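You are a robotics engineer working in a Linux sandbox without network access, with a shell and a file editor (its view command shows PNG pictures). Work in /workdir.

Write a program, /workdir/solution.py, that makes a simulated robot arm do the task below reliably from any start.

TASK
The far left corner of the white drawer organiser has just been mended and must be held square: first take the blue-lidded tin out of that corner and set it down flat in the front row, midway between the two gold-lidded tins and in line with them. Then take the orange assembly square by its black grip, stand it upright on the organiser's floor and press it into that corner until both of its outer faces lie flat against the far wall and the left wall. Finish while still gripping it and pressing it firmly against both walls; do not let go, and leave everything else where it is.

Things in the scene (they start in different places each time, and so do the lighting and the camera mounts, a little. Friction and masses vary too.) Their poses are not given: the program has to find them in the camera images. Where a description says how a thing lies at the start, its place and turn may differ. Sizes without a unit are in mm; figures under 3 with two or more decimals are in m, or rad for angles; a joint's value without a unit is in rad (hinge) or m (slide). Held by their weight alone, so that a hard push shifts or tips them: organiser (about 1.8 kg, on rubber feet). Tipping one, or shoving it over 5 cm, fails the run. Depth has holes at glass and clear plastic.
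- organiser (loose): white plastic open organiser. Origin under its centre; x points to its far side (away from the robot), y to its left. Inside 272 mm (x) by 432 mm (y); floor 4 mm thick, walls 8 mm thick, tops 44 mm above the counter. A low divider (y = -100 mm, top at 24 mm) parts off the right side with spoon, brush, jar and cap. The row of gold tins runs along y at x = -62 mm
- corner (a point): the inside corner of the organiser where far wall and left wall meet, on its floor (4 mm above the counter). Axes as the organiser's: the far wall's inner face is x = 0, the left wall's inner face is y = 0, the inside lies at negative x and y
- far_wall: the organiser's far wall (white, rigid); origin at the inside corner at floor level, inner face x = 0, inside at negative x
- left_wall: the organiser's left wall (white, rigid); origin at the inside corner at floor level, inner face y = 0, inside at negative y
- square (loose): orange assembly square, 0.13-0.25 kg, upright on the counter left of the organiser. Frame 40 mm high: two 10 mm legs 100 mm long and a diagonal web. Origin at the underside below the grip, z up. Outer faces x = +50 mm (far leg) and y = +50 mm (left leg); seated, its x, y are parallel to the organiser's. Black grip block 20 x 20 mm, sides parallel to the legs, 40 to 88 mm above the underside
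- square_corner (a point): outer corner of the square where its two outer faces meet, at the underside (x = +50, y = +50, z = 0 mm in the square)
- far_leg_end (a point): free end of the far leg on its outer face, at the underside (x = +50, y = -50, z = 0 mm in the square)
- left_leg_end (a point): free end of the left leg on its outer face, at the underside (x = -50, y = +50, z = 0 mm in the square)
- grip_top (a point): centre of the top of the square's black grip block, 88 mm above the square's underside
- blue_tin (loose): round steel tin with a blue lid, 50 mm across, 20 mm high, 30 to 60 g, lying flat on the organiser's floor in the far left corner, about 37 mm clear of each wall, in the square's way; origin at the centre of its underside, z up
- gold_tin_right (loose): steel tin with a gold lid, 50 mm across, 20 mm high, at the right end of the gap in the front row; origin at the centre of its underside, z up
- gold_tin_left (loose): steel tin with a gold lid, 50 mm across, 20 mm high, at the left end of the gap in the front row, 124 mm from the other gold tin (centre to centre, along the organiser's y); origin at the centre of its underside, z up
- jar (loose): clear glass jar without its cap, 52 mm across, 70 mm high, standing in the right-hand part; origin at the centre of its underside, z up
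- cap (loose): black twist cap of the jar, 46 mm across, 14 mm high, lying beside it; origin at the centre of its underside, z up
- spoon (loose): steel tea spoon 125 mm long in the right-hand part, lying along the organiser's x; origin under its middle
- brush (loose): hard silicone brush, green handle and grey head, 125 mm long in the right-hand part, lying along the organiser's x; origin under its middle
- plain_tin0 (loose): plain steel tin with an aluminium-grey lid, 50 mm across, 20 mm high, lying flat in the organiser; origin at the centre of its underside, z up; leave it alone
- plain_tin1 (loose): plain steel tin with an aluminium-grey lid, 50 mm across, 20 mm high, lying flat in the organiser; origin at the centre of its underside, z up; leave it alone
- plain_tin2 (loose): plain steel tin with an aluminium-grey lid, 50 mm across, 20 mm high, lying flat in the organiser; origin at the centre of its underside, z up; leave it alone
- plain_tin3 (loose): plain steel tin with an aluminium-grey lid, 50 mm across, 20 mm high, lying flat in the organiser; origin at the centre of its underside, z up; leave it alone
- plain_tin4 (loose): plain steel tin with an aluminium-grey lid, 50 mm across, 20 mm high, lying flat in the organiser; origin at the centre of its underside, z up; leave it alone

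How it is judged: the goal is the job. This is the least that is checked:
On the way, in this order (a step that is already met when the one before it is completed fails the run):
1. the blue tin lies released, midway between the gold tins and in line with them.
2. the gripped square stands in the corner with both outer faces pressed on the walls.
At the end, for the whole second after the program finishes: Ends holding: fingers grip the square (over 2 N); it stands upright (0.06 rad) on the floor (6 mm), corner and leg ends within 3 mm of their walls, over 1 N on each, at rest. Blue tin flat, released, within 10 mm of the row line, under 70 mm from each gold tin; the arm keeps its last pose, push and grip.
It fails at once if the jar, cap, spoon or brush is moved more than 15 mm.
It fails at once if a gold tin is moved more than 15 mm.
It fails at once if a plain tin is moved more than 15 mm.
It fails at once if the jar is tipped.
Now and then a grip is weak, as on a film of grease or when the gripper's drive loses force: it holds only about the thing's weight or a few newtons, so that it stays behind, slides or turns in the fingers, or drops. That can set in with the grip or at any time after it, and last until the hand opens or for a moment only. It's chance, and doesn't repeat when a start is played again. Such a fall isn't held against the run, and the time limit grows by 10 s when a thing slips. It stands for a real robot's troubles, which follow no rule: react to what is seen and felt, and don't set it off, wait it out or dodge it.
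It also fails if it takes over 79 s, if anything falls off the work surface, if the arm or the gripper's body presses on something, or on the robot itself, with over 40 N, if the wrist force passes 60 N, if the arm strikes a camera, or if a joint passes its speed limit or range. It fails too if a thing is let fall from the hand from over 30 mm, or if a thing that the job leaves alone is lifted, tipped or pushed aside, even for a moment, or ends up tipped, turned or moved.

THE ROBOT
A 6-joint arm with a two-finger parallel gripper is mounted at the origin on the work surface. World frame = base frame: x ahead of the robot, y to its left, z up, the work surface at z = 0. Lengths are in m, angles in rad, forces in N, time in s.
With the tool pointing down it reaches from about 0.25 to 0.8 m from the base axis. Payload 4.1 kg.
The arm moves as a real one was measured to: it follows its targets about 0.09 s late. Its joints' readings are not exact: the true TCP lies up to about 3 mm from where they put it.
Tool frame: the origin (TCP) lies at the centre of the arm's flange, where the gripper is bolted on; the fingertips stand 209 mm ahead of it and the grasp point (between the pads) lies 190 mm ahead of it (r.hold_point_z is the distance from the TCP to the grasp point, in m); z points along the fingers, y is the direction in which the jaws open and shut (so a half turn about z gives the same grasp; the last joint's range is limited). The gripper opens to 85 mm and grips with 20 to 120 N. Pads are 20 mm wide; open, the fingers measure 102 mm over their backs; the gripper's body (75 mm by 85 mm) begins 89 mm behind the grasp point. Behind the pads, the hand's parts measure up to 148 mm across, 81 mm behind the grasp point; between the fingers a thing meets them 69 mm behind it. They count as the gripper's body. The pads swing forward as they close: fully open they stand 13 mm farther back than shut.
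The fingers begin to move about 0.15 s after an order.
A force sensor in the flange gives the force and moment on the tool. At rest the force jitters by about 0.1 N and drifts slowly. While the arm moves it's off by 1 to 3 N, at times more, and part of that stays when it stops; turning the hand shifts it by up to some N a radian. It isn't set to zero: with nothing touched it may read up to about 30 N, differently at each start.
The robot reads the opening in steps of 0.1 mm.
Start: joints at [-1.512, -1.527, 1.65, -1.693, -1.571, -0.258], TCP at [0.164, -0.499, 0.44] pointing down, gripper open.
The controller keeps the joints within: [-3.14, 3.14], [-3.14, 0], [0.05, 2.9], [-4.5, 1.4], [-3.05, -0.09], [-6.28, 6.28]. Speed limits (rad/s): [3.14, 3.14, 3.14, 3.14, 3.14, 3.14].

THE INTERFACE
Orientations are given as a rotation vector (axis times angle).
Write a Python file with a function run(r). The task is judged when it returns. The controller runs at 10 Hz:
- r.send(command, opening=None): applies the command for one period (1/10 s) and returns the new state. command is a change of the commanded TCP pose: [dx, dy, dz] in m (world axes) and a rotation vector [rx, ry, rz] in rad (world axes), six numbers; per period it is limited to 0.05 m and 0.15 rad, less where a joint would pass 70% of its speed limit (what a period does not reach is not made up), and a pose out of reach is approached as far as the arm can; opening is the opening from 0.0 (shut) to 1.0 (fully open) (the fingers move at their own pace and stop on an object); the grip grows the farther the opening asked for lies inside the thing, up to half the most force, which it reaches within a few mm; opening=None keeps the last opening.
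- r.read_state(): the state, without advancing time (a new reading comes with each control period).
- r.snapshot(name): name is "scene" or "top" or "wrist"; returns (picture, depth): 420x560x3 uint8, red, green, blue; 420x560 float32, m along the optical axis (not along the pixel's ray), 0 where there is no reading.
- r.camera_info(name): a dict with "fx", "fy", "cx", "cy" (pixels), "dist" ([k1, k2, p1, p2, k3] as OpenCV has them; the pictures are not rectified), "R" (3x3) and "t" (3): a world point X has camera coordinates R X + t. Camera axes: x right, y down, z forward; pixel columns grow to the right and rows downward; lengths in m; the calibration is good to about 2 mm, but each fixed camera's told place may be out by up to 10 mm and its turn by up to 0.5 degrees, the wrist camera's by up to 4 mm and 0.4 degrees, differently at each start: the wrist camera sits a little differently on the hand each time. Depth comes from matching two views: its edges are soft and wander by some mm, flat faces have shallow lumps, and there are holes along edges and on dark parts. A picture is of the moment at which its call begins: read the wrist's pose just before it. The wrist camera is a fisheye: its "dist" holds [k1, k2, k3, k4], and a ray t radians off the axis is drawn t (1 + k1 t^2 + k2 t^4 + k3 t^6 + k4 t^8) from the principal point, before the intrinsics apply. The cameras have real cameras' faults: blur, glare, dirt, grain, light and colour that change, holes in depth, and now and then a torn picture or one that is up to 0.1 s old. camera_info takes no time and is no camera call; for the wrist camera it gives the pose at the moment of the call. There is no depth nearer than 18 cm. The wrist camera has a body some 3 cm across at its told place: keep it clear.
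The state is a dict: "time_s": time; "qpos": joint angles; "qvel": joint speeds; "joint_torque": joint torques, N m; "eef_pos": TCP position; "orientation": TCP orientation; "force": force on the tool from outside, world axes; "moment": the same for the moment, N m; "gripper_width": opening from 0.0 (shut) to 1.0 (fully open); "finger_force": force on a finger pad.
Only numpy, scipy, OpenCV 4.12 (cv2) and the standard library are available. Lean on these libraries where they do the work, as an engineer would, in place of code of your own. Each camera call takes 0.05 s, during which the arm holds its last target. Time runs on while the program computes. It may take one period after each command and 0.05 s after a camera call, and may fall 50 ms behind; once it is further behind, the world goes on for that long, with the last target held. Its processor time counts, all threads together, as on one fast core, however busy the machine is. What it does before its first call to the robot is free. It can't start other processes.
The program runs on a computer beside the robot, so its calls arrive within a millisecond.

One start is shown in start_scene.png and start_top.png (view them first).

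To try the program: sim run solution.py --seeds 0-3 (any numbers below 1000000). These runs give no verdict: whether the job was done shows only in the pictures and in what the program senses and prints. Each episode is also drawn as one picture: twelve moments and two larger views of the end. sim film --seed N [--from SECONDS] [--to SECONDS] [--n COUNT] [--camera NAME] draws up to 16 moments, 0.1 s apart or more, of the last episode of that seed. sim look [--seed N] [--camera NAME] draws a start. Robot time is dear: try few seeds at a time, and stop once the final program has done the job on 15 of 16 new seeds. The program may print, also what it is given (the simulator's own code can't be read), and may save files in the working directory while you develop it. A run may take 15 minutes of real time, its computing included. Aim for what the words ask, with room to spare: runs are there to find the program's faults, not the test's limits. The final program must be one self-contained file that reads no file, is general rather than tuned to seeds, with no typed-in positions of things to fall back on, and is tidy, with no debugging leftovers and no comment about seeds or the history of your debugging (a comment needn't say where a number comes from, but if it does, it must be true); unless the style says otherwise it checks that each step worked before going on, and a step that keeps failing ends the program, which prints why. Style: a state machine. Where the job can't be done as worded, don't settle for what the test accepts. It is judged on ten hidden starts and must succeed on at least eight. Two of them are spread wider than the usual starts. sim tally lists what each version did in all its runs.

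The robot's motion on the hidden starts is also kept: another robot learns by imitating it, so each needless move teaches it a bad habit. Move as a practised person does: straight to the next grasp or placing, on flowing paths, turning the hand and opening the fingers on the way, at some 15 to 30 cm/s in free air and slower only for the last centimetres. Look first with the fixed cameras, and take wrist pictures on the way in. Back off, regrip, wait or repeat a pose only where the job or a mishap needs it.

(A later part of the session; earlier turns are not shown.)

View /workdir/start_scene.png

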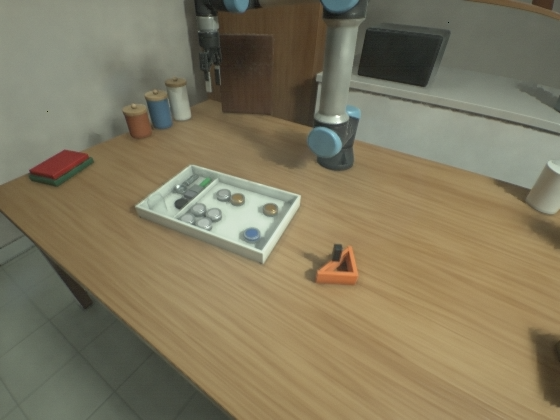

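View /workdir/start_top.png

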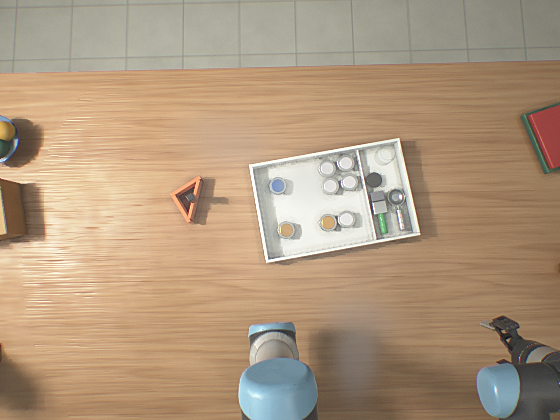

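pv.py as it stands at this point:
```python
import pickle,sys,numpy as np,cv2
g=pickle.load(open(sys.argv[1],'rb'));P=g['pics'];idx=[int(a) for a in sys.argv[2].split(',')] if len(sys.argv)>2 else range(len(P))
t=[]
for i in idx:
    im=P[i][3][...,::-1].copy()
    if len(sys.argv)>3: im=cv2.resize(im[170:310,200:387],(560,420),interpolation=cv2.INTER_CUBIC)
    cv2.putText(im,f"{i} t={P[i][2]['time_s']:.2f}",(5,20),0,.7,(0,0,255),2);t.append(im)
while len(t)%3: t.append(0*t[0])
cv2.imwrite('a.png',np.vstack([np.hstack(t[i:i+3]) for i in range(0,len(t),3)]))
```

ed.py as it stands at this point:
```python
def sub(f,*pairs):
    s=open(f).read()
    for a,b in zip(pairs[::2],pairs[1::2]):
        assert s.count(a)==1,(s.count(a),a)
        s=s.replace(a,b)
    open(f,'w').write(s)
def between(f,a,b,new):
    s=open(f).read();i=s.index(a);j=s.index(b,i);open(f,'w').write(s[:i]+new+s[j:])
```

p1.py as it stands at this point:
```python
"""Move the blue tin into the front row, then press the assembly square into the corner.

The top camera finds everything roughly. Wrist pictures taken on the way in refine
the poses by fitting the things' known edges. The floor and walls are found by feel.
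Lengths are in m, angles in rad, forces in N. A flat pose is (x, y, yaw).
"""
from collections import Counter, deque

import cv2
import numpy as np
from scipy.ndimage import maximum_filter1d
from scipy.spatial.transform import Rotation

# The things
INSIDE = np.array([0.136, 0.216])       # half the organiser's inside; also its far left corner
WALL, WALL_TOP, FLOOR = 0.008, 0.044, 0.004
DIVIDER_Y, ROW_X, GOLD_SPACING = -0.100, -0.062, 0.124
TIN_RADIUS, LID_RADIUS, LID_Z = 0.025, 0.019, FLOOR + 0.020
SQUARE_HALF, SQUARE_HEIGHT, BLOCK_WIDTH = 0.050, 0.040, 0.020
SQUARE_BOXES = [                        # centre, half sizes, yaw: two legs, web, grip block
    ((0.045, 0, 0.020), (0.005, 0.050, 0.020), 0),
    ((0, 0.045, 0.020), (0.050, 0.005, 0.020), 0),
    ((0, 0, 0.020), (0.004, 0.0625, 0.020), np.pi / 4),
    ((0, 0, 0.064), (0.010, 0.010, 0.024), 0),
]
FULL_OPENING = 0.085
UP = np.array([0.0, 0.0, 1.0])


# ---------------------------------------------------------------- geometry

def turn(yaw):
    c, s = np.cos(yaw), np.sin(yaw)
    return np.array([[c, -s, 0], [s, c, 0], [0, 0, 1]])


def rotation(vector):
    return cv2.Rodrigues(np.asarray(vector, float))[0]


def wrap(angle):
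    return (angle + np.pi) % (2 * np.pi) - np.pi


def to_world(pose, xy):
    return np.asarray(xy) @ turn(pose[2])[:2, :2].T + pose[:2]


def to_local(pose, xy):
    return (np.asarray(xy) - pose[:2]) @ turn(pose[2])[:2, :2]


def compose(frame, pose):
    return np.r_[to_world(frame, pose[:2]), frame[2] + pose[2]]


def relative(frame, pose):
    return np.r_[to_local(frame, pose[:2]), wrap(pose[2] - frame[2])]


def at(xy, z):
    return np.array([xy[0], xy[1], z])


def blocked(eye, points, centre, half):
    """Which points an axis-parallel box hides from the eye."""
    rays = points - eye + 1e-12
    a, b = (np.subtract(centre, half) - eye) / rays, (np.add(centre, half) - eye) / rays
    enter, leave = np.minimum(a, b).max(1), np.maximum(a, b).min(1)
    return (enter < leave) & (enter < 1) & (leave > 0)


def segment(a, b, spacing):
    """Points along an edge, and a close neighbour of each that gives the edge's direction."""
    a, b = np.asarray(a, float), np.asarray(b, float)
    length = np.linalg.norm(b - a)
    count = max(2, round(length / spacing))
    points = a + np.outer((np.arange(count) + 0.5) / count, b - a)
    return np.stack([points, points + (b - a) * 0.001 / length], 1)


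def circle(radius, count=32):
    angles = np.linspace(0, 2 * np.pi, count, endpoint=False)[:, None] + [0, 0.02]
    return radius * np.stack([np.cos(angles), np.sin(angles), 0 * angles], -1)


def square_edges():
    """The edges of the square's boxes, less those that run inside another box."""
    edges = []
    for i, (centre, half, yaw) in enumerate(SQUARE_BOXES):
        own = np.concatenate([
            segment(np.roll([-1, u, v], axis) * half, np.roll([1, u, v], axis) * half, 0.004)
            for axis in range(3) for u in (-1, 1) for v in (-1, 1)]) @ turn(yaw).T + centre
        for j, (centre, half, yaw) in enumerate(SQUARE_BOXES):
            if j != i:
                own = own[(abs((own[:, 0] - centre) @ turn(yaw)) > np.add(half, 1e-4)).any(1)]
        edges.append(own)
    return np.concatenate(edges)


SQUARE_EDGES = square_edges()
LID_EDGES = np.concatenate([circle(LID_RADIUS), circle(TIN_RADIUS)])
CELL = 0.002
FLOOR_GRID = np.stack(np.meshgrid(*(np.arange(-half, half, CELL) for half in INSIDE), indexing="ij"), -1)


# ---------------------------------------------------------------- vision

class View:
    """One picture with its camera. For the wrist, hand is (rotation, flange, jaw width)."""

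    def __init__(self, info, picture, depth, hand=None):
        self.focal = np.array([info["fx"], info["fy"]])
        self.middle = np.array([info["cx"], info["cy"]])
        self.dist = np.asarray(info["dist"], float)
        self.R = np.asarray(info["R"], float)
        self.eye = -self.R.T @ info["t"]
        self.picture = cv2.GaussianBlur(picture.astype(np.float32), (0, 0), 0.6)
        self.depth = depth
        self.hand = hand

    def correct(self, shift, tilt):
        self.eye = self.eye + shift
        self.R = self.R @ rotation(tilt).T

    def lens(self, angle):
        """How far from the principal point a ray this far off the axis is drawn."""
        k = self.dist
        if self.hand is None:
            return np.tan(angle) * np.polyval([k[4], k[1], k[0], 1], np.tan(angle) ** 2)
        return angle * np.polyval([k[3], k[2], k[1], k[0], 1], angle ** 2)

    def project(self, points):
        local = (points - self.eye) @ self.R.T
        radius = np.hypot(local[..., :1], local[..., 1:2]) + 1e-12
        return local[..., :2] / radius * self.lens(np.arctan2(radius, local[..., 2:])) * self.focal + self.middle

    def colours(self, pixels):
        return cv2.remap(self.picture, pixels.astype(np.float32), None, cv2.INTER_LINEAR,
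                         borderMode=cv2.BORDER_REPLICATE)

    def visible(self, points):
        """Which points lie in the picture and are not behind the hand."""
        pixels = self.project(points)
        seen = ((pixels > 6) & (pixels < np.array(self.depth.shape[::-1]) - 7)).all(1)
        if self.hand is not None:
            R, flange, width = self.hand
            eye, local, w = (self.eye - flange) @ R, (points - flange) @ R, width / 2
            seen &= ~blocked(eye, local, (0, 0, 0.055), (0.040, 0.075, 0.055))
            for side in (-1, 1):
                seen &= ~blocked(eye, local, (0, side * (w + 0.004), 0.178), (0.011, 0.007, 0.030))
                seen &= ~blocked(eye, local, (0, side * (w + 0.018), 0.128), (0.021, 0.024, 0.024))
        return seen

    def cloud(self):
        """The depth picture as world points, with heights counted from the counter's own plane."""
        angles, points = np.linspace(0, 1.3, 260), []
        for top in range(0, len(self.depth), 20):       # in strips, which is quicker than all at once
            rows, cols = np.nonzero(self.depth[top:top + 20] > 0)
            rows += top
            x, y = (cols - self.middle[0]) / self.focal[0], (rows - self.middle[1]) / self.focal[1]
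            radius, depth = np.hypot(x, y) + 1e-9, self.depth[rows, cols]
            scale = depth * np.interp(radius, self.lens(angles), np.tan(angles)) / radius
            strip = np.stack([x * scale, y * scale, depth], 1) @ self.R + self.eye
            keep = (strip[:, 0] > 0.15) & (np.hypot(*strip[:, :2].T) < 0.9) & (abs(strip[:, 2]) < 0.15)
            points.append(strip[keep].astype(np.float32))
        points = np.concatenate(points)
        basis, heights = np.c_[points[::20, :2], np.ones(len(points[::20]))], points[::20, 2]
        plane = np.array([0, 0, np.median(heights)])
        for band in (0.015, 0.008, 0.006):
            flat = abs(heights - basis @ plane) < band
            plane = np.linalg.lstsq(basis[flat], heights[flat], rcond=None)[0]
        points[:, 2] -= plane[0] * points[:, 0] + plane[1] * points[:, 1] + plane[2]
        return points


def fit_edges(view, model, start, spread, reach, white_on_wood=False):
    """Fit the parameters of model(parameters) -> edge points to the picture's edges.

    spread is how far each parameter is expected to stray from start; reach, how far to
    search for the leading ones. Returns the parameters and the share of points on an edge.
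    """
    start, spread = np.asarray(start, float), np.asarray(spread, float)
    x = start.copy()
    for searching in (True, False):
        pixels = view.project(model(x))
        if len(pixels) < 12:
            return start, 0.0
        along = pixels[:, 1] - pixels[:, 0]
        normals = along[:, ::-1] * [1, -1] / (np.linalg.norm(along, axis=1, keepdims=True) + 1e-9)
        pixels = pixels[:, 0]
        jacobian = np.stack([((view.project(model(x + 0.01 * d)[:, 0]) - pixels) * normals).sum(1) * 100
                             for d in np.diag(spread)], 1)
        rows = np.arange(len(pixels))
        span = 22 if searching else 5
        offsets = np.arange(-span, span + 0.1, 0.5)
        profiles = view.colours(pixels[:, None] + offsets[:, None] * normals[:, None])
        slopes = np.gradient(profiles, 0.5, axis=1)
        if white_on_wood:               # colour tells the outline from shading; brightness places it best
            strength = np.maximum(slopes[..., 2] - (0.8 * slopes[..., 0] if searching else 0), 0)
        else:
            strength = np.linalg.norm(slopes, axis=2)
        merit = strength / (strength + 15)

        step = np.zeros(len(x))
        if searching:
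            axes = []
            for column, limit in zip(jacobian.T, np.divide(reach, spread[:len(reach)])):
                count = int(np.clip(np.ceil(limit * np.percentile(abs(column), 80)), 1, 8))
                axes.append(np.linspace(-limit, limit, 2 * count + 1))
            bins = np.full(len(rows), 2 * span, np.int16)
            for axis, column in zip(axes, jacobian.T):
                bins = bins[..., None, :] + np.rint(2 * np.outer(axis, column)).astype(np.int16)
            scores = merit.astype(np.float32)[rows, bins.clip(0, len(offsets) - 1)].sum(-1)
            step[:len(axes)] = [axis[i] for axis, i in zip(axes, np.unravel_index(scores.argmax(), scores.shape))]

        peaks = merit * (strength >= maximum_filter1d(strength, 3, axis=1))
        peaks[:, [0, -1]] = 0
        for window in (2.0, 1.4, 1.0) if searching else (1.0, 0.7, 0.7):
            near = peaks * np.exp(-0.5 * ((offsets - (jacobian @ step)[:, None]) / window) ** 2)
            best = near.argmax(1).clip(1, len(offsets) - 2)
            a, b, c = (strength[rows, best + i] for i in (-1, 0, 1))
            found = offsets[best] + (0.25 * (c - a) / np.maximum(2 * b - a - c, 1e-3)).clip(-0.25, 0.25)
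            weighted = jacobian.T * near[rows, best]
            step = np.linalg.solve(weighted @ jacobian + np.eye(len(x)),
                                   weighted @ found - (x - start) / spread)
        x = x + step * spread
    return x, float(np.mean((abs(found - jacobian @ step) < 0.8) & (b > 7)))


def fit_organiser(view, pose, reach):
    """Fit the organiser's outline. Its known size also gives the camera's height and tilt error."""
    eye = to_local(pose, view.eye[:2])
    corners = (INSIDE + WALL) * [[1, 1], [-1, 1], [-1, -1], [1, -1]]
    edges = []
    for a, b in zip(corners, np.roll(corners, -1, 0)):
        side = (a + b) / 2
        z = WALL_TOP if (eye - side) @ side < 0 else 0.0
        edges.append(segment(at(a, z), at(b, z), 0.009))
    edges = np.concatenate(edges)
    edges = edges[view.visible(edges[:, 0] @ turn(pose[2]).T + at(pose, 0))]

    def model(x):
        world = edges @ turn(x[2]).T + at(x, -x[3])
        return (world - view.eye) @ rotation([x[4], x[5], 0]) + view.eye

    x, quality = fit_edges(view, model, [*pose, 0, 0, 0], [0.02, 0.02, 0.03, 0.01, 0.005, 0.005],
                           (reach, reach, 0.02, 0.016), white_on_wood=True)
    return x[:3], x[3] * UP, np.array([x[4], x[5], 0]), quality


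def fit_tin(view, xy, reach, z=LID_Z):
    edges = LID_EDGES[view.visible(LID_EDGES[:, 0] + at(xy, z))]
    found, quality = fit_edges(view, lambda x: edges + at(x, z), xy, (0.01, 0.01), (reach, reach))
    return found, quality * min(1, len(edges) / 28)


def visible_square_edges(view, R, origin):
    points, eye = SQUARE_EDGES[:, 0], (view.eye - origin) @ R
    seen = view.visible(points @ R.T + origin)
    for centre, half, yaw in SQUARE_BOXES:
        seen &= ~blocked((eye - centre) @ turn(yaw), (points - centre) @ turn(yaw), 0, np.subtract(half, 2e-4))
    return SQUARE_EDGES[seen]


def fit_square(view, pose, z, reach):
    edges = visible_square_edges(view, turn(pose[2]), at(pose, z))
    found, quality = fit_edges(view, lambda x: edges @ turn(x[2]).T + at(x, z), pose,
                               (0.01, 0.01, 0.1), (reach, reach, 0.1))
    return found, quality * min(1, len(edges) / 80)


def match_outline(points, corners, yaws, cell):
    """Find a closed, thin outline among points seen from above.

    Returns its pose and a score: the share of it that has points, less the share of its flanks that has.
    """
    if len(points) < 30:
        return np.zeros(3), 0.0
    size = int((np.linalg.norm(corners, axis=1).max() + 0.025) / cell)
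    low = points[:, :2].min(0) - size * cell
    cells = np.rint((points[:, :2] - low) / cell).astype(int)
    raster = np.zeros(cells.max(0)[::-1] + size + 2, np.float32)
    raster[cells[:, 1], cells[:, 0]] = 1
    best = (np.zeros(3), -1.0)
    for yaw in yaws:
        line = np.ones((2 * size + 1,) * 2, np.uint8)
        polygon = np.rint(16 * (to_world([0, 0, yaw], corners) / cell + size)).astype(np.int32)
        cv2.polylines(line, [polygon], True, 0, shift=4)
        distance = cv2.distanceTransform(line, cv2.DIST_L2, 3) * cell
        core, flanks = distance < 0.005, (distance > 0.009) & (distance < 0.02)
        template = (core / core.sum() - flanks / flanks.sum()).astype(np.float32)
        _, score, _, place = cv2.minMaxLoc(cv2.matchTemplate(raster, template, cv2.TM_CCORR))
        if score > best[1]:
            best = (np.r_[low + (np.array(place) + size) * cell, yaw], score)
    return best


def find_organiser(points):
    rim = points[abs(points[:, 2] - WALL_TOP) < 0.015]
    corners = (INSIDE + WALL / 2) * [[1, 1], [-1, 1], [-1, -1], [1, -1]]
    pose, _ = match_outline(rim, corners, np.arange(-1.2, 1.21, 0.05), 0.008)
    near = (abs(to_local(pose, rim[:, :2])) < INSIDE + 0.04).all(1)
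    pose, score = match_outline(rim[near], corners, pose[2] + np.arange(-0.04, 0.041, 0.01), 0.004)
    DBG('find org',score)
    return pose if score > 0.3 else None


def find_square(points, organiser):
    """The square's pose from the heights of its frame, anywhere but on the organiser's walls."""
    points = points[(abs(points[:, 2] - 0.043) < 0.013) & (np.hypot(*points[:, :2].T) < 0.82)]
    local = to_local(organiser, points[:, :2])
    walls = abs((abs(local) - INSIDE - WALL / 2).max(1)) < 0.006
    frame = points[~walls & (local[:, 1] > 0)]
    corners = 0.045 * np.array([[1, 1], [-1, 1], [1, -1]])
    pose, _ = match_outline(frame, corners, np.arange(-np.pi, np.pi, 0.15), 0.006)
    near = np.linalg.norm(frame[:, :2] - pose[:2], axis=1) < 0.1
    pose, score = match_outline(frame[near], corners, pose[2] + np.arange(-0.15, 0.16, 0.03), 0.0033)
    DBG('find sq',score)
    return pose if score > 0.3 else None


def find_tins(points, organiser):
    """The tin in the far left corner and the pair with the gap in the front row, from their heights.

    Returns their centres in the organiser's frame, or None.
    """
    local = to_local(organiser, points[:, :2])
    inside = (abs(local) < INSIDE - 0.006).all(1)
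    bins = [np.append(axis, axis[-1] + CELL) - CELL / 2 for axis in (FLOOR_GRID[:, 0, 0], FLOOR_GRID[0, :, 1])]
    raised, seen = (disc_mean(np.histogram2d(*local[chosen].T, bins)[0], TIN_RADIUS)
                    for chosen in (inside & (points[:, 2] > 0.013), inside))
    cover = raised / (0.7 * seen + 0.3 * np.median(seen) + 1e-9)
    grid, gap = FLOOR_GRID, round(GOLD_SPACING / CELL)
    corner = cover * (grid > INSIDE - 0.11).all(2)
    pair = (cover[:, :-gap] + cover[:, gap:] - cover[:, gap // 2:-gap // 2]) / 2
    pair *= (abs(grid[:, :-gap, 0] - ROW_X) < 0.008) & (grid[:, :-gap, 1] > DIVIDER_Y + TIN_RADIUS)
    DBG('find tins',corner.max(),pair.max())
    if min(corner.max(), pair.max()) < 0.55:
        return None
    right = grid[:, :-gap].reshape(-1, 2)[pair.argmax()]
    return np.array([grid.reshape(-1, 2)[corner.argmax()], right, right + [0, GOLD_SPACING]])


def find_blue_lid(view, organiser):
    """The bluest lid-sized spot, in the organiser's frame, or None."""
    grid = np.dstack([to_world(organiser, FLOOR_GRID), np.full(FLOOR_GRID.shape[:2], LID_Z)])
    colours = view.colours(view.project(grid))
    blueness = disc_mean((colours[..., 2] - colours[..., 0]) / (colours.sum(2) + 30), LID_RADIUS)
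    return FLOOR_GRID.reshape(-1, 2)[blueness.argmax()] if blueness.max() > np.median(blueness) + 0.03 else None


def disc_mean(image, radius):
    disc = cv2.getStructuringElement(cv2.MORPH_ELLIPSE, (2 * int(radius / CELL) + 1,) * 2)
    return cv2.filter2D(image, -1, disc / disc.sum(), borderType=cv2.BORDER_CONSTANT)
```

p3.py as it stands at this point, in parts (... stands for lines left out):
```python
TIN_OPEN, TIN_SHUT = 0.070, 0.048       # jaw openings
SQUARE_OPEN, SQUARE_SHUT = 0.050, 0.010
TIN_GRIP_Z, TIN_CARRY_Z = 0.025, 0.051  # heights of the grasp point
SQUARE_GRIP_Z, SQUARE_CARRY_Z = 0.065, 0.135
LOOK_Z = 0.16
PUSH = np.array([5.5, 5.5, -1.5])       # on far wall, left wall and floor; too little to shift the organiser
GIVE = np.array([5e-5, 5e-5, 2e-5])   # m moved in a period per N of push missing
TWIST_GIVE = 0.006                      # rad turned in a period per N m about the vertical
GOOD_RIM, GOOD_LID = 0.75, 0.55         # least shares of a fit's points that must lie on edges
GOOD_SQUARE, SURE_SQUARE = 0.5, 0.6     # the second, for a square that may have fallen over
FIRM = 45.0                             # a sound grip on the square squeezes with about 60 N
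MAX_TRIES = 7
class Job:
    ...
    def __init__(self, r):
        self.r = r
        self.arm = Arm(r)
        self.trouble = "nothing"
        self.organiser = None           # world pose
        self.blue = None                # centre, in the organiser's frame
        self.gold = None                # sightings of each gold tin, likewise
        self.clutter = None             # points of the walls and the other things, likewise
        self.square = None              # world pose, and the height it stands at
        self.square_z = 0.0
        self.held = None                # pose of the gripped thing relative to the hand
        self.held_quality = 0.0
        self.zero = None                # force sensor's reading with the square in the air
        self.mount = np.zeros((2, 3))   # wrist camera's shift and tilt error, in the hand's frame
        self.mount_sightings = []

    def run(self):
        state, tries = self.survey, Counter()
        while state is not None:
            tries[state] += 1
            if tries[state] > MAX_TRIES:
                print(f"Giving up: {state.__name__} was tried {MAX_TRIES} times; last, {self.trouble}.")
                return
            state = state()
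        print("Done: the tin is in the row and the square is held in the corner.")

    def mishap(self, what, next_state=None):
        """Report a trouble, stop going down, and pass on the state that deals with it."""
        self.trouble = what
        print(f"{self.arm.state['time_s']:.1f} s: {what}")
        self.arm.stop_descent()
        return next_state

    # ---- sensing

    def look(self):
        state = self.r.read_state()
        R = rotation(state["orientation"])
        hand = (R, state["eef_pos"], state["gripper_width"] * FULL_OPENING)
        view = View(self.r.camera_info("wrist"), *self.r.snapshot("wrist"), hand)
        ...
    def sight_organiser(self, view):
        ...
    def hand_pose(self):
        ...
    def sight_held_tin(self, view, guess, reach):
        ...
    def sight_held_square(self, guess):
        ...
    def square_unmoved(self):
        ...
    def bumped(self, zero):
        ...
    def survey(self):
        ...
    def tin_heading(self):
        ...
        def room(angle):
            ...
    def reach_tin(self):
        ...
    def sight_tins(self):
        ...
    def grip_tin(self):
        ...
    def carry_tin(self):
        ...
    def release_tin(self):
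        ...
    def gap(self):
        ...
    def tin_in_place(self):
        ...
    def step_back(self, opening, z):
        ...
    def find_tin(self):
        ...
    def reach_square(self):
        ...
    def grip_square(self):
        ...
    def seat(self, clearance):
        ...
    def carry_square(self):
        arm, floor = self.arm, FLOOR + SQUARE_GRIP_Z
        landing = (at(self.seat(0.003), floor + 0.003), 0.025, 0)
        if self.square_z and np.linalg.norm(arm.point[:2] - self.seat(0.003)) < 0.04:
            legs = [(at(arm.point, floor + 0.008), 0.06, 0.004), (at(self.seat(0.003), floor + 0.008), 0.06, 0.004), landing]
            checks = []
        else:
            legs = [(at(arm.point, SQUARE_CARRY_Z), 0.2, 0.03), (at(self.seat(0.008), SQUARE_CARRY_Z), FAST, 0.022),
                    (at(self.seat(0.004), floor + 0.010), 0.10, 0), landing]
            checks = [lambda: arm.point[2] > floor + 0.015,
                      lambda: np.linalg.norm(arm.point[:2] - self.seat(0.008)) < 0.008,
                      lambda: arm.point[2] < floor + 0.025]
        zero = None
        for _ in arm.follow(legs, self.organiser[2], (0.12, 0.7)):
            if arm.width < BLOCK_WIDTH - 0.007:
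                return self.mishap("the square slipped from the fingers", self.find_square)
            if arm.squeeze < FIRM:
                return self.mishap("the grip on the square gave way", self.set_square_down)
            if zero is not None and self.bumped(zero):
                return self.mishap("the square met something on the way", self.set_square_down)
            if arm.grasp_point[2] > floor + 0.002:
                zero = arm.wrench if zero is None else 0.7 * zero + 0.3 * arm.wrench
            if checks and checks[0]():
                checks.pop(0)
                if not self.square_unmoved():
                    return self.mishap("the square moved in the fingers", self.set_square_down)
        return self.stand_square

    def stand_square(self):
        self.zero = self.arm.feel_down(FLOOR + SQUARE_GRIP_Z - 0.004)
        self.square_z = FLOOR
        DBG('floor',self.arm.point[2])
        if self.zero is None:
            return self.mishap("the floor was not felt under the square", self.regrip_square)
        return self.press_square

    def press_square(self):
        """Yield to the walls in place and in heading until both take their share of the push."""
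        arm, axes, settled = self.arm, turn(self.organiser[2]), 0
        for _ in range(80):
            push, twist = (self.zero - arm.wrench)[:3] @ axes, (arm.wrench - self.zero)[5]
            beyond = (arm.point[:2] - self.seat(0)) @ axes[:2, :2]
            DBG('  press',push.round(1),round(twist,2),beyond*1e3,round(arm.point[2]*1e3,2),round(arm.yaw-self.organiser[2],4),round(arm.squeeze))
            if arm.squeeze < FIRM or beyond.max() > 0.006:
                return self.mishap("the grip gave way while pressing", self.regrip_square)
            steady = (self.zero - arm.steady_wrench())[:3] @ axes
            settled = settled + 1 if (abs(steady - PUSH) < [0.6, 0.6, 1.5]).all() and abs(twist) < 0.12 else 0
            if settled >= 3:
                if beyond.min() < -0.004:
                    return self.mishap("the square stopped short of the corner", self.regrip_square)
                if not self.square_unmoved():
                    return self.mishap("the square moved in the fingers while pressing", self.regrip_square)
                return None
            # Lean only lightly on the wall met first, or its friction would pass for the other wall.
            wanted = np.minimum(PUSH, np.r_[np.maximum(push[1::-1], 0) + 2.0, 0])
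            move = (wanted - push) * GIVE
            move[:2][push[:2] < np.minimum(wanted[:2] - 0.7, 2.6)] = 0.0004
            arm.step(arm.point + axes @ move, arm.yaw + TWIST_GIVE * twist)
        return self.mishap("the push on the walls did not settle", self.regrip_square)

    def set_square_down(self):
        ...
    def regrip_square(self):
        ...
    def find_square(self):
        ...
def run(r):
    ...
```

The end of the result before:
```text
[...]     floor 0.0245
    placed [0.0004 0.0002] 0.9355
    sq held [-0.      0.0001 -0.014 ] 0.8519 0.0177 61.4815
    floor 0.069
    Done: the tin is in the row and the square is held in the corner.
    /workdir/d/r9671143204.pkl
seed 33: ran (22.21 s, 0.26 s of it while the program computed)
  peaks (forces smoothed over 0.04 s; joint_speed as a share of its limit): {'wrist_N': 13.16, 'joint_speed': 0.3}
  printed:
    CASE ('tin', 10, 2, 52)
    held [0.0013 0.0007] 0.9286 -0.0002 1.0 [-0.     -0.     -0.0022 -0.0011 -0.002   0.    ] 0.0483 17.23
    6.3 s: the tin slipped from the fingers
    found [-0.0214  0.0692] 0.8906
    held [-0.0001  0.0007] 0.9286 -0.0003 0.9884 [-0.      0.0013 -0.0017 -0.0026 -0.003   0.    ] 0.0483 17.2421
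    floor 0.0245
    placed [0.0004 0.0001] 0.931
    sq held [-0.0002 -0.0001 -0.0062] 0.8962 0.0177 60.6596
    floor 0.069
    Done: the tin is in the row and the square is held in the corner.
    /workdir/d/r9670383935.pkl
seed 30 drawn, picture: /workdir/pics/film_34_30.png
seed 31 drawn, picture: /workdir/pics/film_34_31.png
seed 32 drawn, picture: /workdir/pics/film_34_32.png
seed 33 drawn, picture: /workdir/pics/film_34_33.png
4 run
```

```bash
cd /workdir; cat p1.py p2.py p3.py rec.py > dev.py; sim run dev.py --seeds 0 > o.txt; grep -v '  press' o.txt; python3 pv.py $(grep -o '/workdir/d/r.*pkl' o.txt) 1,3,5,8,11,14
```

View /workdir/a.png

```text
seed 0: ran (18.24 s, 0.09 s of it while the program computed)
  peaks (forces smoothed over 0.04 s; joint_speed as a share of its limit): {'wrist_N': 13.47, 'joint_speed': 0.31}
  printed:
    find org 0.6079
    find sq 0.666
    find tins 0.9543 0.9395
    rim [ 0.4783 -0.128  -0.2138] -0.0005 [-0.0001  0.0018  0.    ] 1.0
    gold [-0.058  0.008] [-0.0623  0.0111] 0.8594
    gold [-0.058  0.132] [-0.0574  0.1308] 0.5781
    tin [ 0.5702 -0.0209  0.1441] [0.5853 0.0041] 0.6964
    rim [ 0.4774 -0.1288 -0.2152] 0.0003 [-0.0006  0.0017  0.    ] 0.9833
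    gold [-0.058  0.008] [-0.0622  0.0118] 0.8906
    gold [-0.058  0.132] [-0.0625  0.1359] 0.7344
    tin [ 0.5805 -0.0034  0.1127] [0.5852 0.0043] 0.7969
    rim [ 0.4771 -0.1288 -0.2151] 0.0005 [0.     0.0018 0.    ] 1.0
    gold [-0.058  0.008] [-0.0622  0.0121] 0.8594
    gold [-0.058  0.132] [-0.0625  0.1362] 0.7969
    tin [0.5847 0.0031 0.0821] [0.585  0.0049] 0.7344
    held [-0.      0.0004] 0.8929 0.0001 1.0 [-0.     -0.     -0.0004 -0.0017  0.0005 -0.    ] 0.0483 17.2413
    tin inhand [-0.  0.] 0.8929
    floor 0.0245
    placed [0.0007 0.    ] 0.9667
    sq [0.5081 0.3637 0.1359] [ 0.5048  0.3752 -0.0869] 0.8199
    sq [0.5068 0.3711 0.1208] [ 0.5043  0.3754 -0.0879] 0.8157
    sq [0.5052 0.3745 0.0945] [ 0.5042  0.3755 -0.0877] 0.794
    sq held [ 0.0002 -0.0002  0.0014] 0.9259 0.0177 61.117
    inhand [-0.0001 -0.0002  0.0019] 0.8889 0.9259
    inhand [ 0.0001 -0.0003  0.0011] 0.9259 0.9259
    inhand [-0.     -0.0006  0.0051] 0.8704 0.9259
    floor 0.069
    inhand [-0.0002 -0.0002 -0.0022] 0.9074 0.9259
    Done: the tin is in the row and the square is held in the corner.
    /workdir/d/r9726041385.pkl
seed 0 drawn, picture: /workdir/pics/film_35_0.png
1 run
```

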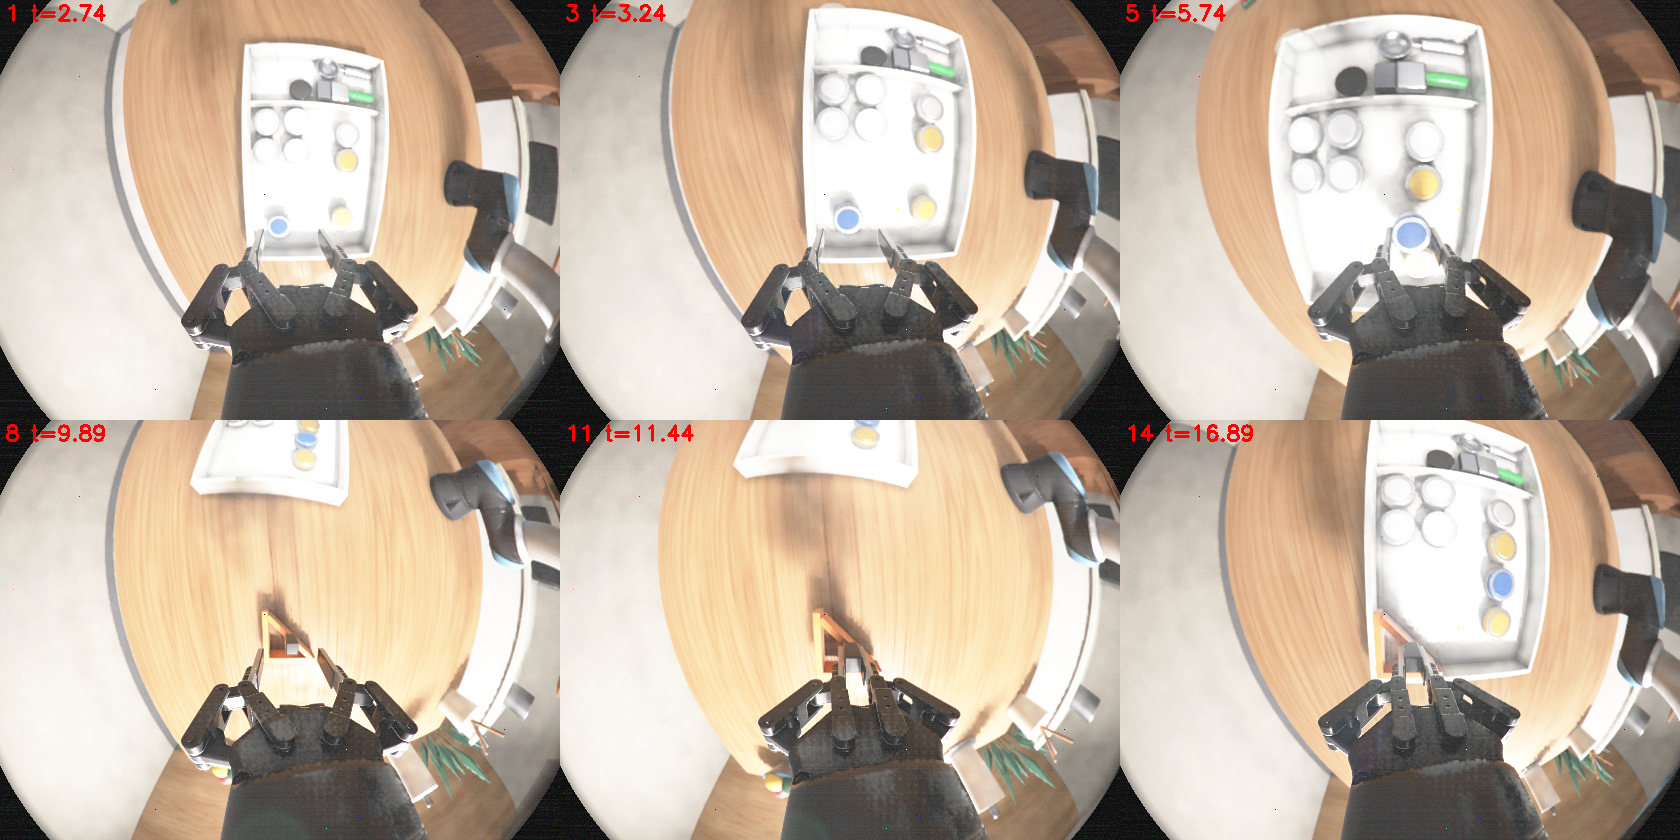

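```bash
cd /workdir; python3 - <<'E'
from ed import *
sub('p1.py',"circle(LID_RADIUS), circle(TIN_RADIUS)])","circle(LID_RADIUS, 48), circle(TIN_RADIUS, 24)])","def circle(radius, count=32):","def circle(radius, count):","len(edges) / 28","len(edges) / 30")
sub('p3.py','''        print("Done: the tin is in the row and the square is held in the corner.")
''','''        far, left, _ = self.push(self.arm.steady_wrench())
        print(f"Done: the tin lies {1000 * np.linalg.norm(self.blue - self.gap()):.1f} mm from midway; "
              f"the square is held with {far:.1f} N on the far wall and {left:.1f} N on the left wall.")
''',"    def press_square(",'''    def push(self, wrench):
        """The force that the square puts on the organiser, along the organiser's axes."""
        return (self.zero - wrench)[:3] @ turn(self.organiser[2])

    def press_square(''',"push, twist = (self.zero - arm.wrench)[:3] @ axes,","push, twist = self.push(arm.wrench),",
"            steady = (self.zero - arm.steady_wrench())[:3] @ axes\n            settled = settled + 1 if (abs(steady - PUSH) < [0.6, 0.6, 1.5]).all() and abs(twist) < 0.12 else 0\n",
"            firm = (abs(self.push(arm.steady_wrench()) - PUSH) < [0.6, 0.6, 1.5]).all()\n            settled = settled + 1 if firm and abs(twist) < 0.12 else 0\n",
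'''            legs = [(at(arm.point, floor + 0.008), 0.06, 0.004), (at(self.seat(0.003), floor + 0.008), 0.06, 0.004), landing]
''','''            # Already standing by the corner, after a regrip: a small hop is enough.
            legs = [(at(arm.point, floor + 0.008), 0.06, 0.004),
                    (at(self.seat(0.003), floor + 0.008), 0.06, 0.004), landing]
''',"            checks = [lambda: arm.point[2] > floor + 0.015,","            # Look at the square once it is lifted, once it is over the corner, and before it lands.\n            checks = [lambda: arm.point[2] > floor + 0.015,",
"DBG('norim');continue" if "norim" in open('p3.py').read() else "# ---- sensing","# ---- sensing",
'''        self.square = None              # world pose, and the height it stands at
        self.square_z = 0.0
''','''        self.square = None              # world pose
        self.square_z = 0.0             # height of what it stands on
''')
E
cat > t7.py <<'E'
import pickle,glob
from p1 import *
np.set_printoptions(precision=1,suppress=True,linewidth=200)
g=pickle.load(open('d/r9726041385.pkl','rb'))
for n,ci,s,im,d in g['pics'][1:5]:
    v=View(ci,im,d,(rotation(s['orientation']),s['eef_pos'],s['gripper_width']*.085));o,sh,ti,q=fit_organiser(v,np.array([.4774,-.1288,-.2152]),.02);v.correct(sh,ti)
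    print([(to_local(o,a)*1e3,round(q,2)) for a,q in (fit_tin(v,to_world(o,p),.012) for p in ([-.058,.008],[-.058,.132],[.074,.15]))])
E
python3 t7.py; cat p1.py p2.py p3.py | grep -v '^ *DBG(' > solution.py; grep -n DBG solution.py; python3 -m py_compile solution.py; awk 'length>118' solution.py; wc -l solution.py; sed -n '/the job$/,$p' solution.py
```

```text
[(array([-62.4,  11.4]), 0.85), (array([-58. , 129.7]), 0.58), (array([ 77.1, 151.5]), 0.74)]
[(array([-62.4,  11.9]), 0.89), (array([-62.6, 135.7]), 0.82), (array([ 77. , 152.8]), 0.81)]
[(array([-62.5,  12.1]), 0.81), (array([-62.7, 136. ]), 0.82), (array([ 76.9, 153.5]), 0.75)]
[(array([-62.5,  13.1]), 0.9), (array([-62.5, 136.8]), 0.84), (array([ 77.4, 154.4]), 0.94)]
932 solution.py
# ---------------------------------------------------------------- the job

TIN_OPEN, TIN_SHUT = 0.070, 0.048       # jaw openings
SQUARE_OPEN, SQUARE_SHUT = 0.050, 0.010
TIN_GRIP_Z, TIN_CARRY_Z = 0.025, 0.051  # heights of the grasp point
SQUARE_GRIP_Z, SQUARE_CARRY_Z = 0.065, 0.135
LOOK_Z = 0.16
PUSH = np.array([5.5, 5.5, -1.5])       # on far wall, left wall and floor; too little to shift the organiser
GIVE = np.array([5e-5, 5e-5, 2e-5])   # m moved in a period per N of push missing
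TWIST_GIVE = 0.006                      # rad turned in a period per N m about the vertical
GOOD_RIM, GOOD_LID = 0.75, 0.55         # least shares of a fit's points that must lie on edges
GOOD_SQUARE, SURE_SQUARE = 0.5, 0.6     # the second, for a square that may have fallen over
FIRM = 45.0                             # a sound grip on the square squeezes with about 60 N
MAX_TRIES = 7


class Job:
    """A state machine: each state is a method that returns the next one, or None when done."""

    def __init__(self, r):
        self.r = r
        self.arm = Arm(r)
        self.trouble = "nothing"
        self.organiser = None           # world pose
        self.blue = None                # centre, in the organiser's frame
        self.gold = None                # sightings of each gold tin, likewise
        self.clutter = None             # points of the walls and the other things, likewise
        self.square = None              # world pose
        self.square_z = 0.0             # height of what it stands on
        self.held = None                # pose of the gripped thing relative to the hand
        self.held_quality = 0.0
        self.zero = None                # force sensor's reading with the square in the air
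        self.mount = np.zeros((2, 3))   # wrist camera's shift and tilt error, in the hand's frame
        self.mount_sightings = []

    def run(self):
        state, tries = self.survey, Counter()
        while state is not None:
            tries[state] += 1
            if tries[state] > MAX_TRIES:
                print(f"Giving up: {state.__name__} was tried {MAX_TRIES} times; last, {self.trouble}.")
                return
            state = state()
        far, left, _ = self.push(self.arm.steady_wrench())
        print(f"Done: the tin lies {1000 * np.linalg.norm(self.blue - self.gap()):.1f} mm from midway; "
              f"the square is held with {far:.1f} N on the far wall and {left:.1f} N on the left wall.")

    def mishap(self, what, next_state=None):
        """Report a trouble, stop going down, and pass on the state that deals with it."""
        self.trouble = what
        print(f"{self.arm.state['time_s']:.1f} s: {what}")
        self.arm.stop_descent()
        return next_state

    # ---- sensing

    def look(self):
        state = self.r.read_state()
        R = rotation(state["orientation"])
        hand = (R, state["eef_pos"], state["gripper_width"] * FULL_OPENING)
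        view = View(self.r.camera_info("wrist"), *self.r.snapshot("wrist"), hand)
        view.correct(*self.mount @ R.T)
        return view

    def sight_organiser(self, view):
        """The organiser's pose in a wrist view, or None. The view is levelled on it."""
        pose, shift, tilt, quality = fit_organiser(view, self.organiser, 0.025)
        if quality < GOOD_RIM:
            return None
        view.correct(shift, tilt)
        self.mount_sightings.append(self.mount + np.array([shift, tilt]) @ view.hand[0])
        return pose

    def hand_pose(self):
        return np.r_[self.arm.grasp_point[:2], self.arm.heading]

    def sight_held_tin(self, view, guess, reach):
        """Where the tin seems to be in the hand, and the quality of the fit."""
        hand, z = self.hand_pose(), LID_Z + self.arm.grasp_point[2] - TIN_GRIP_Z
        xy, quality = fit_tin(view, to_world(hand, guess), reach, z)
        return to_local(hand, xy), quality

    def sight_held_square(self, guess):
        """Where the square seems to be in the hand, and the quality of the fit."""
        hand, z = self.hand_pose(), self.arm.grasp_point[2] - SQUARE_GRIP_Z
        pose, quality = fit_square(self.look(), compose(hand, guess), z, 0.005)
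        return relative(hand, pose), quality

    def square_unmoved(self):
        """Whether the square looks as it did when gripped; a doubtful picture is taken again."""
        for _ in range(2):
            pose, quality = self.sight_held_square(self.held)
            if quality > 0.8 * self.held_quality and np.linalg.norm(pose[:2] - self.held[:2]) < 0.0015:
                return True
        return False

    def bumped(self, zero):
        return np.linalg.norm(self.arm.wrench[:3] - zero[:3]) > BUMP

    # ---- the tin

    def survey(self):
        """Find everything by its shape in the top camera's depth, which glare spoils least."""
        view = View(self.r.camera_info("top"), *self.r.snapshot("top"))
        points = view.cloud()
        organiser = find_organiser(points)
        if organiser is None:
            return self.mishap("the top camera did not find the organiser", self.survey)
        square, tins = find_square(points, organiser), find_tins(points, organiser)
        if square is None or tins is None:
            return self.mishap("the top camera did not find the square and the tins", self.survey)
        self.organiser, self.square = organiser, square
        self.blue, self.gold = tins[0], [[tins[1]], [tins[2]]]
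        standing = to_local(organiser, points[points[:, 2] > 0.017, :2])
        others = standing[(abs(standing) < INSIDE - 0.012).all(1)
                          & (np.linalg.norm(standing - self.blue, axis=1) > TIN_RADIUS + 0.015)]
        walls = FLOOR_GRID[(abs(FLOOR_GRID) > INSIDE - 1.5 * CELL).any(2)]
        self.clutter = np.concatenate([others, walls])
        return self.reach_tin

    def tin_heading(self):
        """The jaws' heading nearest the organiser's x that leaves the open fingers room."""
        def room(angle):
            outside = abs(to_local(np.r_[self.blue, angle], self.clutter)) - [TIN_OPEN / 2 + 0.009, 0.011]
            return min(0.005, np.sort(outside.max(1))[3])
        return self.organiser[2] + max(sorted(np.linspace(-np.pi / 2, np.pi / 2, 13), key=abs), key=room)

    def reach_tin(self):
        arm, tin = self.arm, to_world(self.organiser, self.blue)
        legs = [(at(tin, min(LOOK_Z, arm.point[2])), FAST, 0.10),
                (at(tin, 0.045), 0.13, 0), (at(tin, TIN_GRIP_Z), 0.06, 0)]
        aimed, zero = False, arm.steady_wrench()
        arm.jaws(TIN_OPEN)
        for left in arm.follow(legs, self.tin_heading(), (0.0, 0.75)):
            if arm.point[2] > 0.065:
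                zero = arm.steady_wrench()
            elif not aimed:
                return self.mishap("the wrist camera did not see the blue tin", self.find_tin)
            elif self.bumped(zero):
                return self.mishap("the fingers met something on the way to the tin", self.find_tin)
            away = np.linalg.norm(arm.point[:2] - arm.goal[:2])
            if away < 0.04 and arm.point[2] > 0.065 and (left % 2 or (away < 0.01 and not aimed)):
                if self.sight_tins():
                    arm.goal[:2] = to_world(self.organiser, self.blue)
                    aimed = away < 0.01
            if left == 1:
                arm.jaws(TIN_SHUT)      # the fingers start late enough for the arm to arrive first
        return self.grip_tin

    def sight_tins(self):
        """Refine the organiser and its tins from a wrist picture. True if the blue one was seen."""
        view = self.look()
        pose = self.sight_organiser(view)
        if pose is None:
            return False
        self.square = compose(pose, relative(self.organiser, self.square))
        self.organiser = pose
        for sightings in self.gold:
            xy, quality = fit_tin(view, to_world(pose, sightings[0]), 0.012)
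            if quality > GOOD_LID:
                sightings.append(to_local(pose, xy))
        xy, quality = fit_tin(view, to_world(pose, self.blue), 0.012)
        if quality > GOOD_LID:
            self.blue = to_local(pose, xy)
        return quality > GOOD_LID

    def grip_tin(self):
        arm = self.arm
        arm.grip(TIN_SHUT)
        if arm.width > 2 * TIN_RADIUS + 0.003 or arm.empty:
            return self.mishap("the fingers did not close on the tin", self.find_tin)
        self.mount = np.median(self.mount_sightings, 0)
        for _ in range(3):
            view = self.look()
            _, shift, _, quality = fit_organiser(view, self.organiser, 0.004)
            if quality > GOOD_RIM:      # a picture at rest gives the camera's height best
                self.mount[0] += shift @ arm.R
                view.correct(shift, np.zeros(3))
            held, self.held_quality = self.sight_held_tin(view, np.zeros(2), 0.007)
            if self.held_quality > GOOD_LID:
                break
        else:
            return self.mishap("the tin was not seen between the fingers", self.find_tin)

        # The jaws centre the tin, so any offset seen along them is the camera's own.
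        error = -held[0] * turn(arm.yaw)[:, 0]
        self.mount[0] += error @ arm.R
        self.mount_sightings = [self.mount.copy()]
        self.organiser[:2] += error[:2]
        self.square[:2] += error[:2]
        self.held = np.array([0, held[1]])
        return self.carry_tin

    def carry_tin(self):
        arm, gap = self.arm, self.gap()
        goal = to_world(self.organiser, gap - self.held)
        legs = [(at(arm.point, TIN_CARRY_Z), 0.15, 0.02)]
        if to_local(self.organiser, arm.point[:2])[0] > gap[0] + 0.09:
            # Enter the gap squarely, so that the tin never hangs over a gold one.
            legs.append((at(to_world(self.organiser, gap + [0.065, 0]), TIN_CARRY_Z), 0.2, 0.05))
        legs += [(at(goal, TIN_CARRY_Z), 0.2, 0.015), (at(goal, TIN_GRIP_Z + 0.008), 0.06, 0),
                 (at(goal, TIN_GRIP_Z + 0.003), 0.025, 0)]
        checked, pace, zero = False, 0.0005, None
        for _ in arm.follow(legs, self.organiser[2], (0.15, 0.7)):
            if arm.empty:
                return self.mishap("the tin slipped from the fingers", self.find_tin)
            if checked and (arm.squeeze < 5 or self.bumped(zero)):
                self.mishap("the tin's grip or descent went wrong; lowering it by feel")
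                pace = 0.001
                break
            if not checked and np.linalg.norm(arm.point[:2] - goal) < 0.008:
                checked, zero = True, arm.steady_wrench()
                held, quality = self.sight_held_tin(self.look(), self.held, 0.005)
                if quality < 0.7 * self.held_quality or abs(held[1] - self.held[1]) > 0.0012:
                    self.mishap("the tin may have moved in the fingers; lowering it by feel")
                    arm.step(at(goal, arm.point[2]))
                    pace = 0.001
                    break
        if arm.feel_down(TIN_GRIP_Z - 0.003, pace) is None:
            self.mishap("the floor was not felt under the tin")
        return self.release_tin

    def release_tin(self):
        self.arm.release(TIN_OPEN)
        view = self.look()
        xy, quality = fit_tin(view, self.arm.grasp_point[:2], 0.010)
        self.blue = to_local(self.organiser, xy)
        if quality > GOOD_LID and self.tin_in_place():
            return self.reach_square
        return self.mishap("the tin was not seen in its place", self.find_tin)

    def gap(self):
        """The point midway between the gold tins."""
        return np.mean([np.median(sightings, 0) for sightings in self.gold], 0)

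    def tin_in_place(self):
        return np.linalg.norm(self.blue - self.gap()) < 0.004

    def step_back(self, opening, z):
        """Let go and rise to where the wrist camera sees what lay under the hand."""
        arm = self.arm
        arm.release(opening)
        back = arm.point + 0.03 * turn(arm.yaw)[:, 1]
        arm.go([(at(arm.point, z), 0.2, 0.03), (at(back, z), 0.2, 0)])
        arm.step()

    def find_tin(self):
        self.step_back(TIN_OPEN, 0.12)
        for _ in range(3):
            view = self.look()
            pose = self.sight_organiser(view)
            blue = None if pose is None else find_blue_lid(view, pose)
            if blue is not None:
                xy, quality = fit_tin(view, to_world(pose, blue), 0.005)
                if quality > GOOD_LID:
                    self.organiser, self.blue = pose, to_local(pose, xy)
                    return self.reach_square if self.tin_in_place() else self.reach_tin
        return self.mishap("the blue tin was not found lying flat in the organiser", self.find_tin)

    # ---- the square

    def reach_square(self):
        arm, z = self.arm, self.square_z + SQUARE_GRIP_Z
        heading = self.organiser[2] + wrap(self.square[2] - self.organiser[2])
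        legs = [(at(self.square, z + 0.10), FAST, 0.06), (at(self.square, z + 0.02), 0.13, 0),
                (at(self.square, z), 0.06, 0)]
        if arm.point[2] < 0.10:
            legs.insert(0, (at(arm.point, 0.14), FAST, 0.07))
        sightings, zero = [], arm.steady_wrench()
        arm.jaws(TIN_OPEN)
        for left in arm.follow(legs, heading, (0.1, 0.7)):
            near = np.linalg.norm(arm.point[:2] - arm.goal[:2]) < 0.012
            if not near or arm.point[2] > z + 0.045:
                zero = arm.steady_wrench()
            elif not sightings:
                return self.mishap("the wrist camera did not see the square", self.find_square)
            elif self.bumped(zero):
                return self.mishap("the fingers met something on the way to the square", self.find_square)
            if near and arm.point[2] > z + 0.025 and (left % 2 or not sightings):
                pose, quality = fit_square(self.look(), self.square, self.square_z, 0.016)
                if quality > GOOD_SQUARE:
                    sightings.append(pose)
                    found = np.median(sightings[-3:], 0)
                    arm.goal[[0, 1, 3]] = *found[:2], heading + wrap(found[2] - heading)
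            if sightings and arm.point[2] < z + 0.04:
                arm.jaws(SQUARE_OPEN if left > 1 else SQUARE_SHUT)
        return self.grip_square

    def grip_square(self):
        arm = self.arm
        arm.grip(SQUARE_SHUT)
        if abs(arm.width - BLOCK_WIDTH) > 0.005:
            return self.mishap("the fingers did not close on the square's grip", self.find_square)
        if arm.squeeze < FIRM:
            return self.mishap("the grip on the square is weak", self.regrip_square)
        for _ in range(3):
            self.held, self.held_quality = self.sight_held_square(np.zeros(3))
            if self.held_quality > GOOD_SQUARE:
                return self.carry_square
        return self.mishap("the square was not seen between the fingers", self.find_square)

    def seat(self, clearance):
        """Where the hand is when the square stands this far from both walls."""
        return to_world(self.organiser, INSIDE - SQUARE_HALF - clearance - self.held[:2])

    def carry_square(self):
        arm, floor = self.arm, FLOOR + SQUARE_GRIP_Z
        landing = (at(self.seat(0.003), floor + 0.003), 0.025, 0)
        if self.square_z and np.linalg.norm(arm.point[:2] - self.seat(0.003)) < 0.04:
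            # Already standing by the corner, after a regrip: a small hop is enough.
            legs = [(at(arm.point, floor + 0.008), 0.06, 0.004),
                    (at(self.seat(0.003), floor + 0.008), 0.06, 0.004), landing]
            checks = []
        else:
            legs = [(at(arm.point, SQUARE_CARRY_Z), 0.2, 0.03), (at(self.seat(0.008), SQUARE_CARRY_Z), FAST, 0.022),
                    (at(self.seat(0.004), floor + 0.010), 0.10, 0), landing]
            # Look at the square once it is lifted, once it is over the corner, and before it lands.
            checks = [lambda: arm.point[2] > floor + 0.015,
                      lambda: np.linalg.norm(arm.point[:2] - self.seat(0.008)) < 0.008,
                      lambda: arm.point[2] < floor + 0.025]
        zero = None
        for _ in arm.follow(legs, self.organiser[2], (0.12, 0.7)):
            if arm.width < BLOCK_WIDTH - 0.007:
                return self.mishap("the square slipped from the fingers", self.find_square)
            if arm.squeeze < FIRM:
                return self.mishap("the grip on the square gave way", self.set_square_down)
            if zero is not None and self.bumped(zero):
                return self.mishap("the square met something on the way", self.set_square_down)
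            if arm.grasp_point[2] > floor + 0.002:
                zero = arm.wrench if zero is None else 0.7 * zero + 0.3 * arm.wrench
            if checks and checks[0]():
                checks.pop(0)
                if not self.square_unmoved():
                    return self.mishap("the square moved in the fingers", self.set_square_down)
        return self.stand_square

    def stand_square(self):
        self.zero = self.arm.feel_down(FLOOR + SQUARE_GRIP_Z - 0.004)
        self.square_z = FLOOR
        if self.zero is None:
            return self.mishap("the floor was not felt under the square", self.regrip_square)
        return self.press_square

    def push(self, wrench):
        """The force that the square puts on the organiser, along the organiser's axes."""
        return (self.zero - wrench)[:3] @ turn(self.organiser[2])

    def press_square(self):
        """Yield to the walls in place and in heading until both take their share of the push."""
        arm, axes, settled = self.arm, turn(self.organiser[2]), 0
        for _ in range(80):
            push, twist = self.push(arm.wrench), (arm.wrench - self.zero)[5]
            beyond = (arm.point[:2] - self.seat(0)) @ axes[:2, :2]
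            if arm.squeeze < FIRM or beyond.max() > 0.006:
                return self.mishap("the grip gave way while pressing", self.regrip_square)
            firm = (abs(self.push(arm.steady_wrench()) - PUSH) < [0.6, 0.6, 1.5]).all()
            settled = settled + 1 if firm and abs(twist) < 0.12 else 0
            if settled >= 3:
                if beyond.min() < -0.004:
                    return self.mishap("the square stopped short of the corner", self.regrip_square)
                if not self.square_unmoved():
                    return self.mishap("the square moved in the fingers while pressing", self.regrip_square)
                return None
            # Lean only lightly on the wall met first, or its friction would pass for the other wall.
            wanted = np.minimum(PUSH, np.r_[np.maximum(push[1::-1], 0) + 2.0, 0])
            move = (wanted - push) * GIVE
            move[:2][push[:2] < np.minimum(wanted[:2] - 0.7, 2.6)] = 0.0004
            arm.step(arm.point + axes @ move, arm.yaw + TWIST_GIVE * twist)
        return self.mishap("the push on the walls did not settle", self.regrip_square)

    def set_square_down(self):
        """Lower a badly held square by feel, clear of the left wall on whichever side is nearer."""
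        arm = self.arm
        x, y = to_local(self.organiser, arm.point[:2])
        inside = y < INSIDE[1] + 0.04
        if arm.point[2] > SQUARE_GRIP_Z + WALL_TOP:
            spot = self.seat(0.018) if inside else to_world(self.organiser, [x, max(y, INSIDE[1] + 0.09)])
            arm.go([(at(spot, arm.point[2]), FAST, 0)])
        self.square_z = FLOOR if inside else 0.0
        lowest = self.square_z + SQUARE_GRIP_Z
        if arm.point[2] > lowest + 0.025 and not arm.empty:
            pose, quality = self.sight_held_square(self.held)
            nearly_unmoved = quality > SURE_SQUARE and np.linalg.norm(pose[:2] - self.held[:2]) < 0.005
            sag = 0.02 if nearly_unmoved else 0.04
            arm.go([(at(arm.point, min(arm.point[2], lowest + sag)), 0.1, 0)])
        arm.feel_down(lowest, 0.0012)
        return self.regrip_square

    def regrip_square(self):
        """Let the square stand, and take it afresh from where the hand is."""
        arm = self.arm
        if arm.point[2] > self.square_z + SQUARE_GRIP_Z + 0.025:
            return self.find_square
        arm.release(TIN_OPEN)
        arm.step()
        pose, quality = fit_square(self.look(), self.hand_pose(), self.square_z, 0.015)
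        if quality < SURE_SQUARE:
            return self.find_square
        self.square = pose
        arm.go([(at(pose, arm.point[2]), 0.06, 0.01), (at(pose, self.square_z + SQUARE_GRIP_Z), 0.06, 0)],
               arm.yaw + wrap(pose[2] - arm.yaw))
        return self.grip_square

    def find_square(self):
        self.step_back(TIN_OPEN, LOOK_Z + 0.02)
        for _ in range(3):
            view = self.look()
            pose = find_square(view.cloud(), self.organiser)
            if pose is not None:
                z = FLOOR if (abs(to_local(self.organiser, pose[:2])) < INSIDE).all() else 0.0
                pose, quality = fit_square(view, pose, z, 0.012)
                if quality > SURE_SQUARE:
                    self.square, self.square_z = pose, z
                    return self.reach_square
        return self.mishap("the square was not found standing upright", self.find_square)


def run(r):
    cv2.setNumThreads(1)
    Job(r).run()
```

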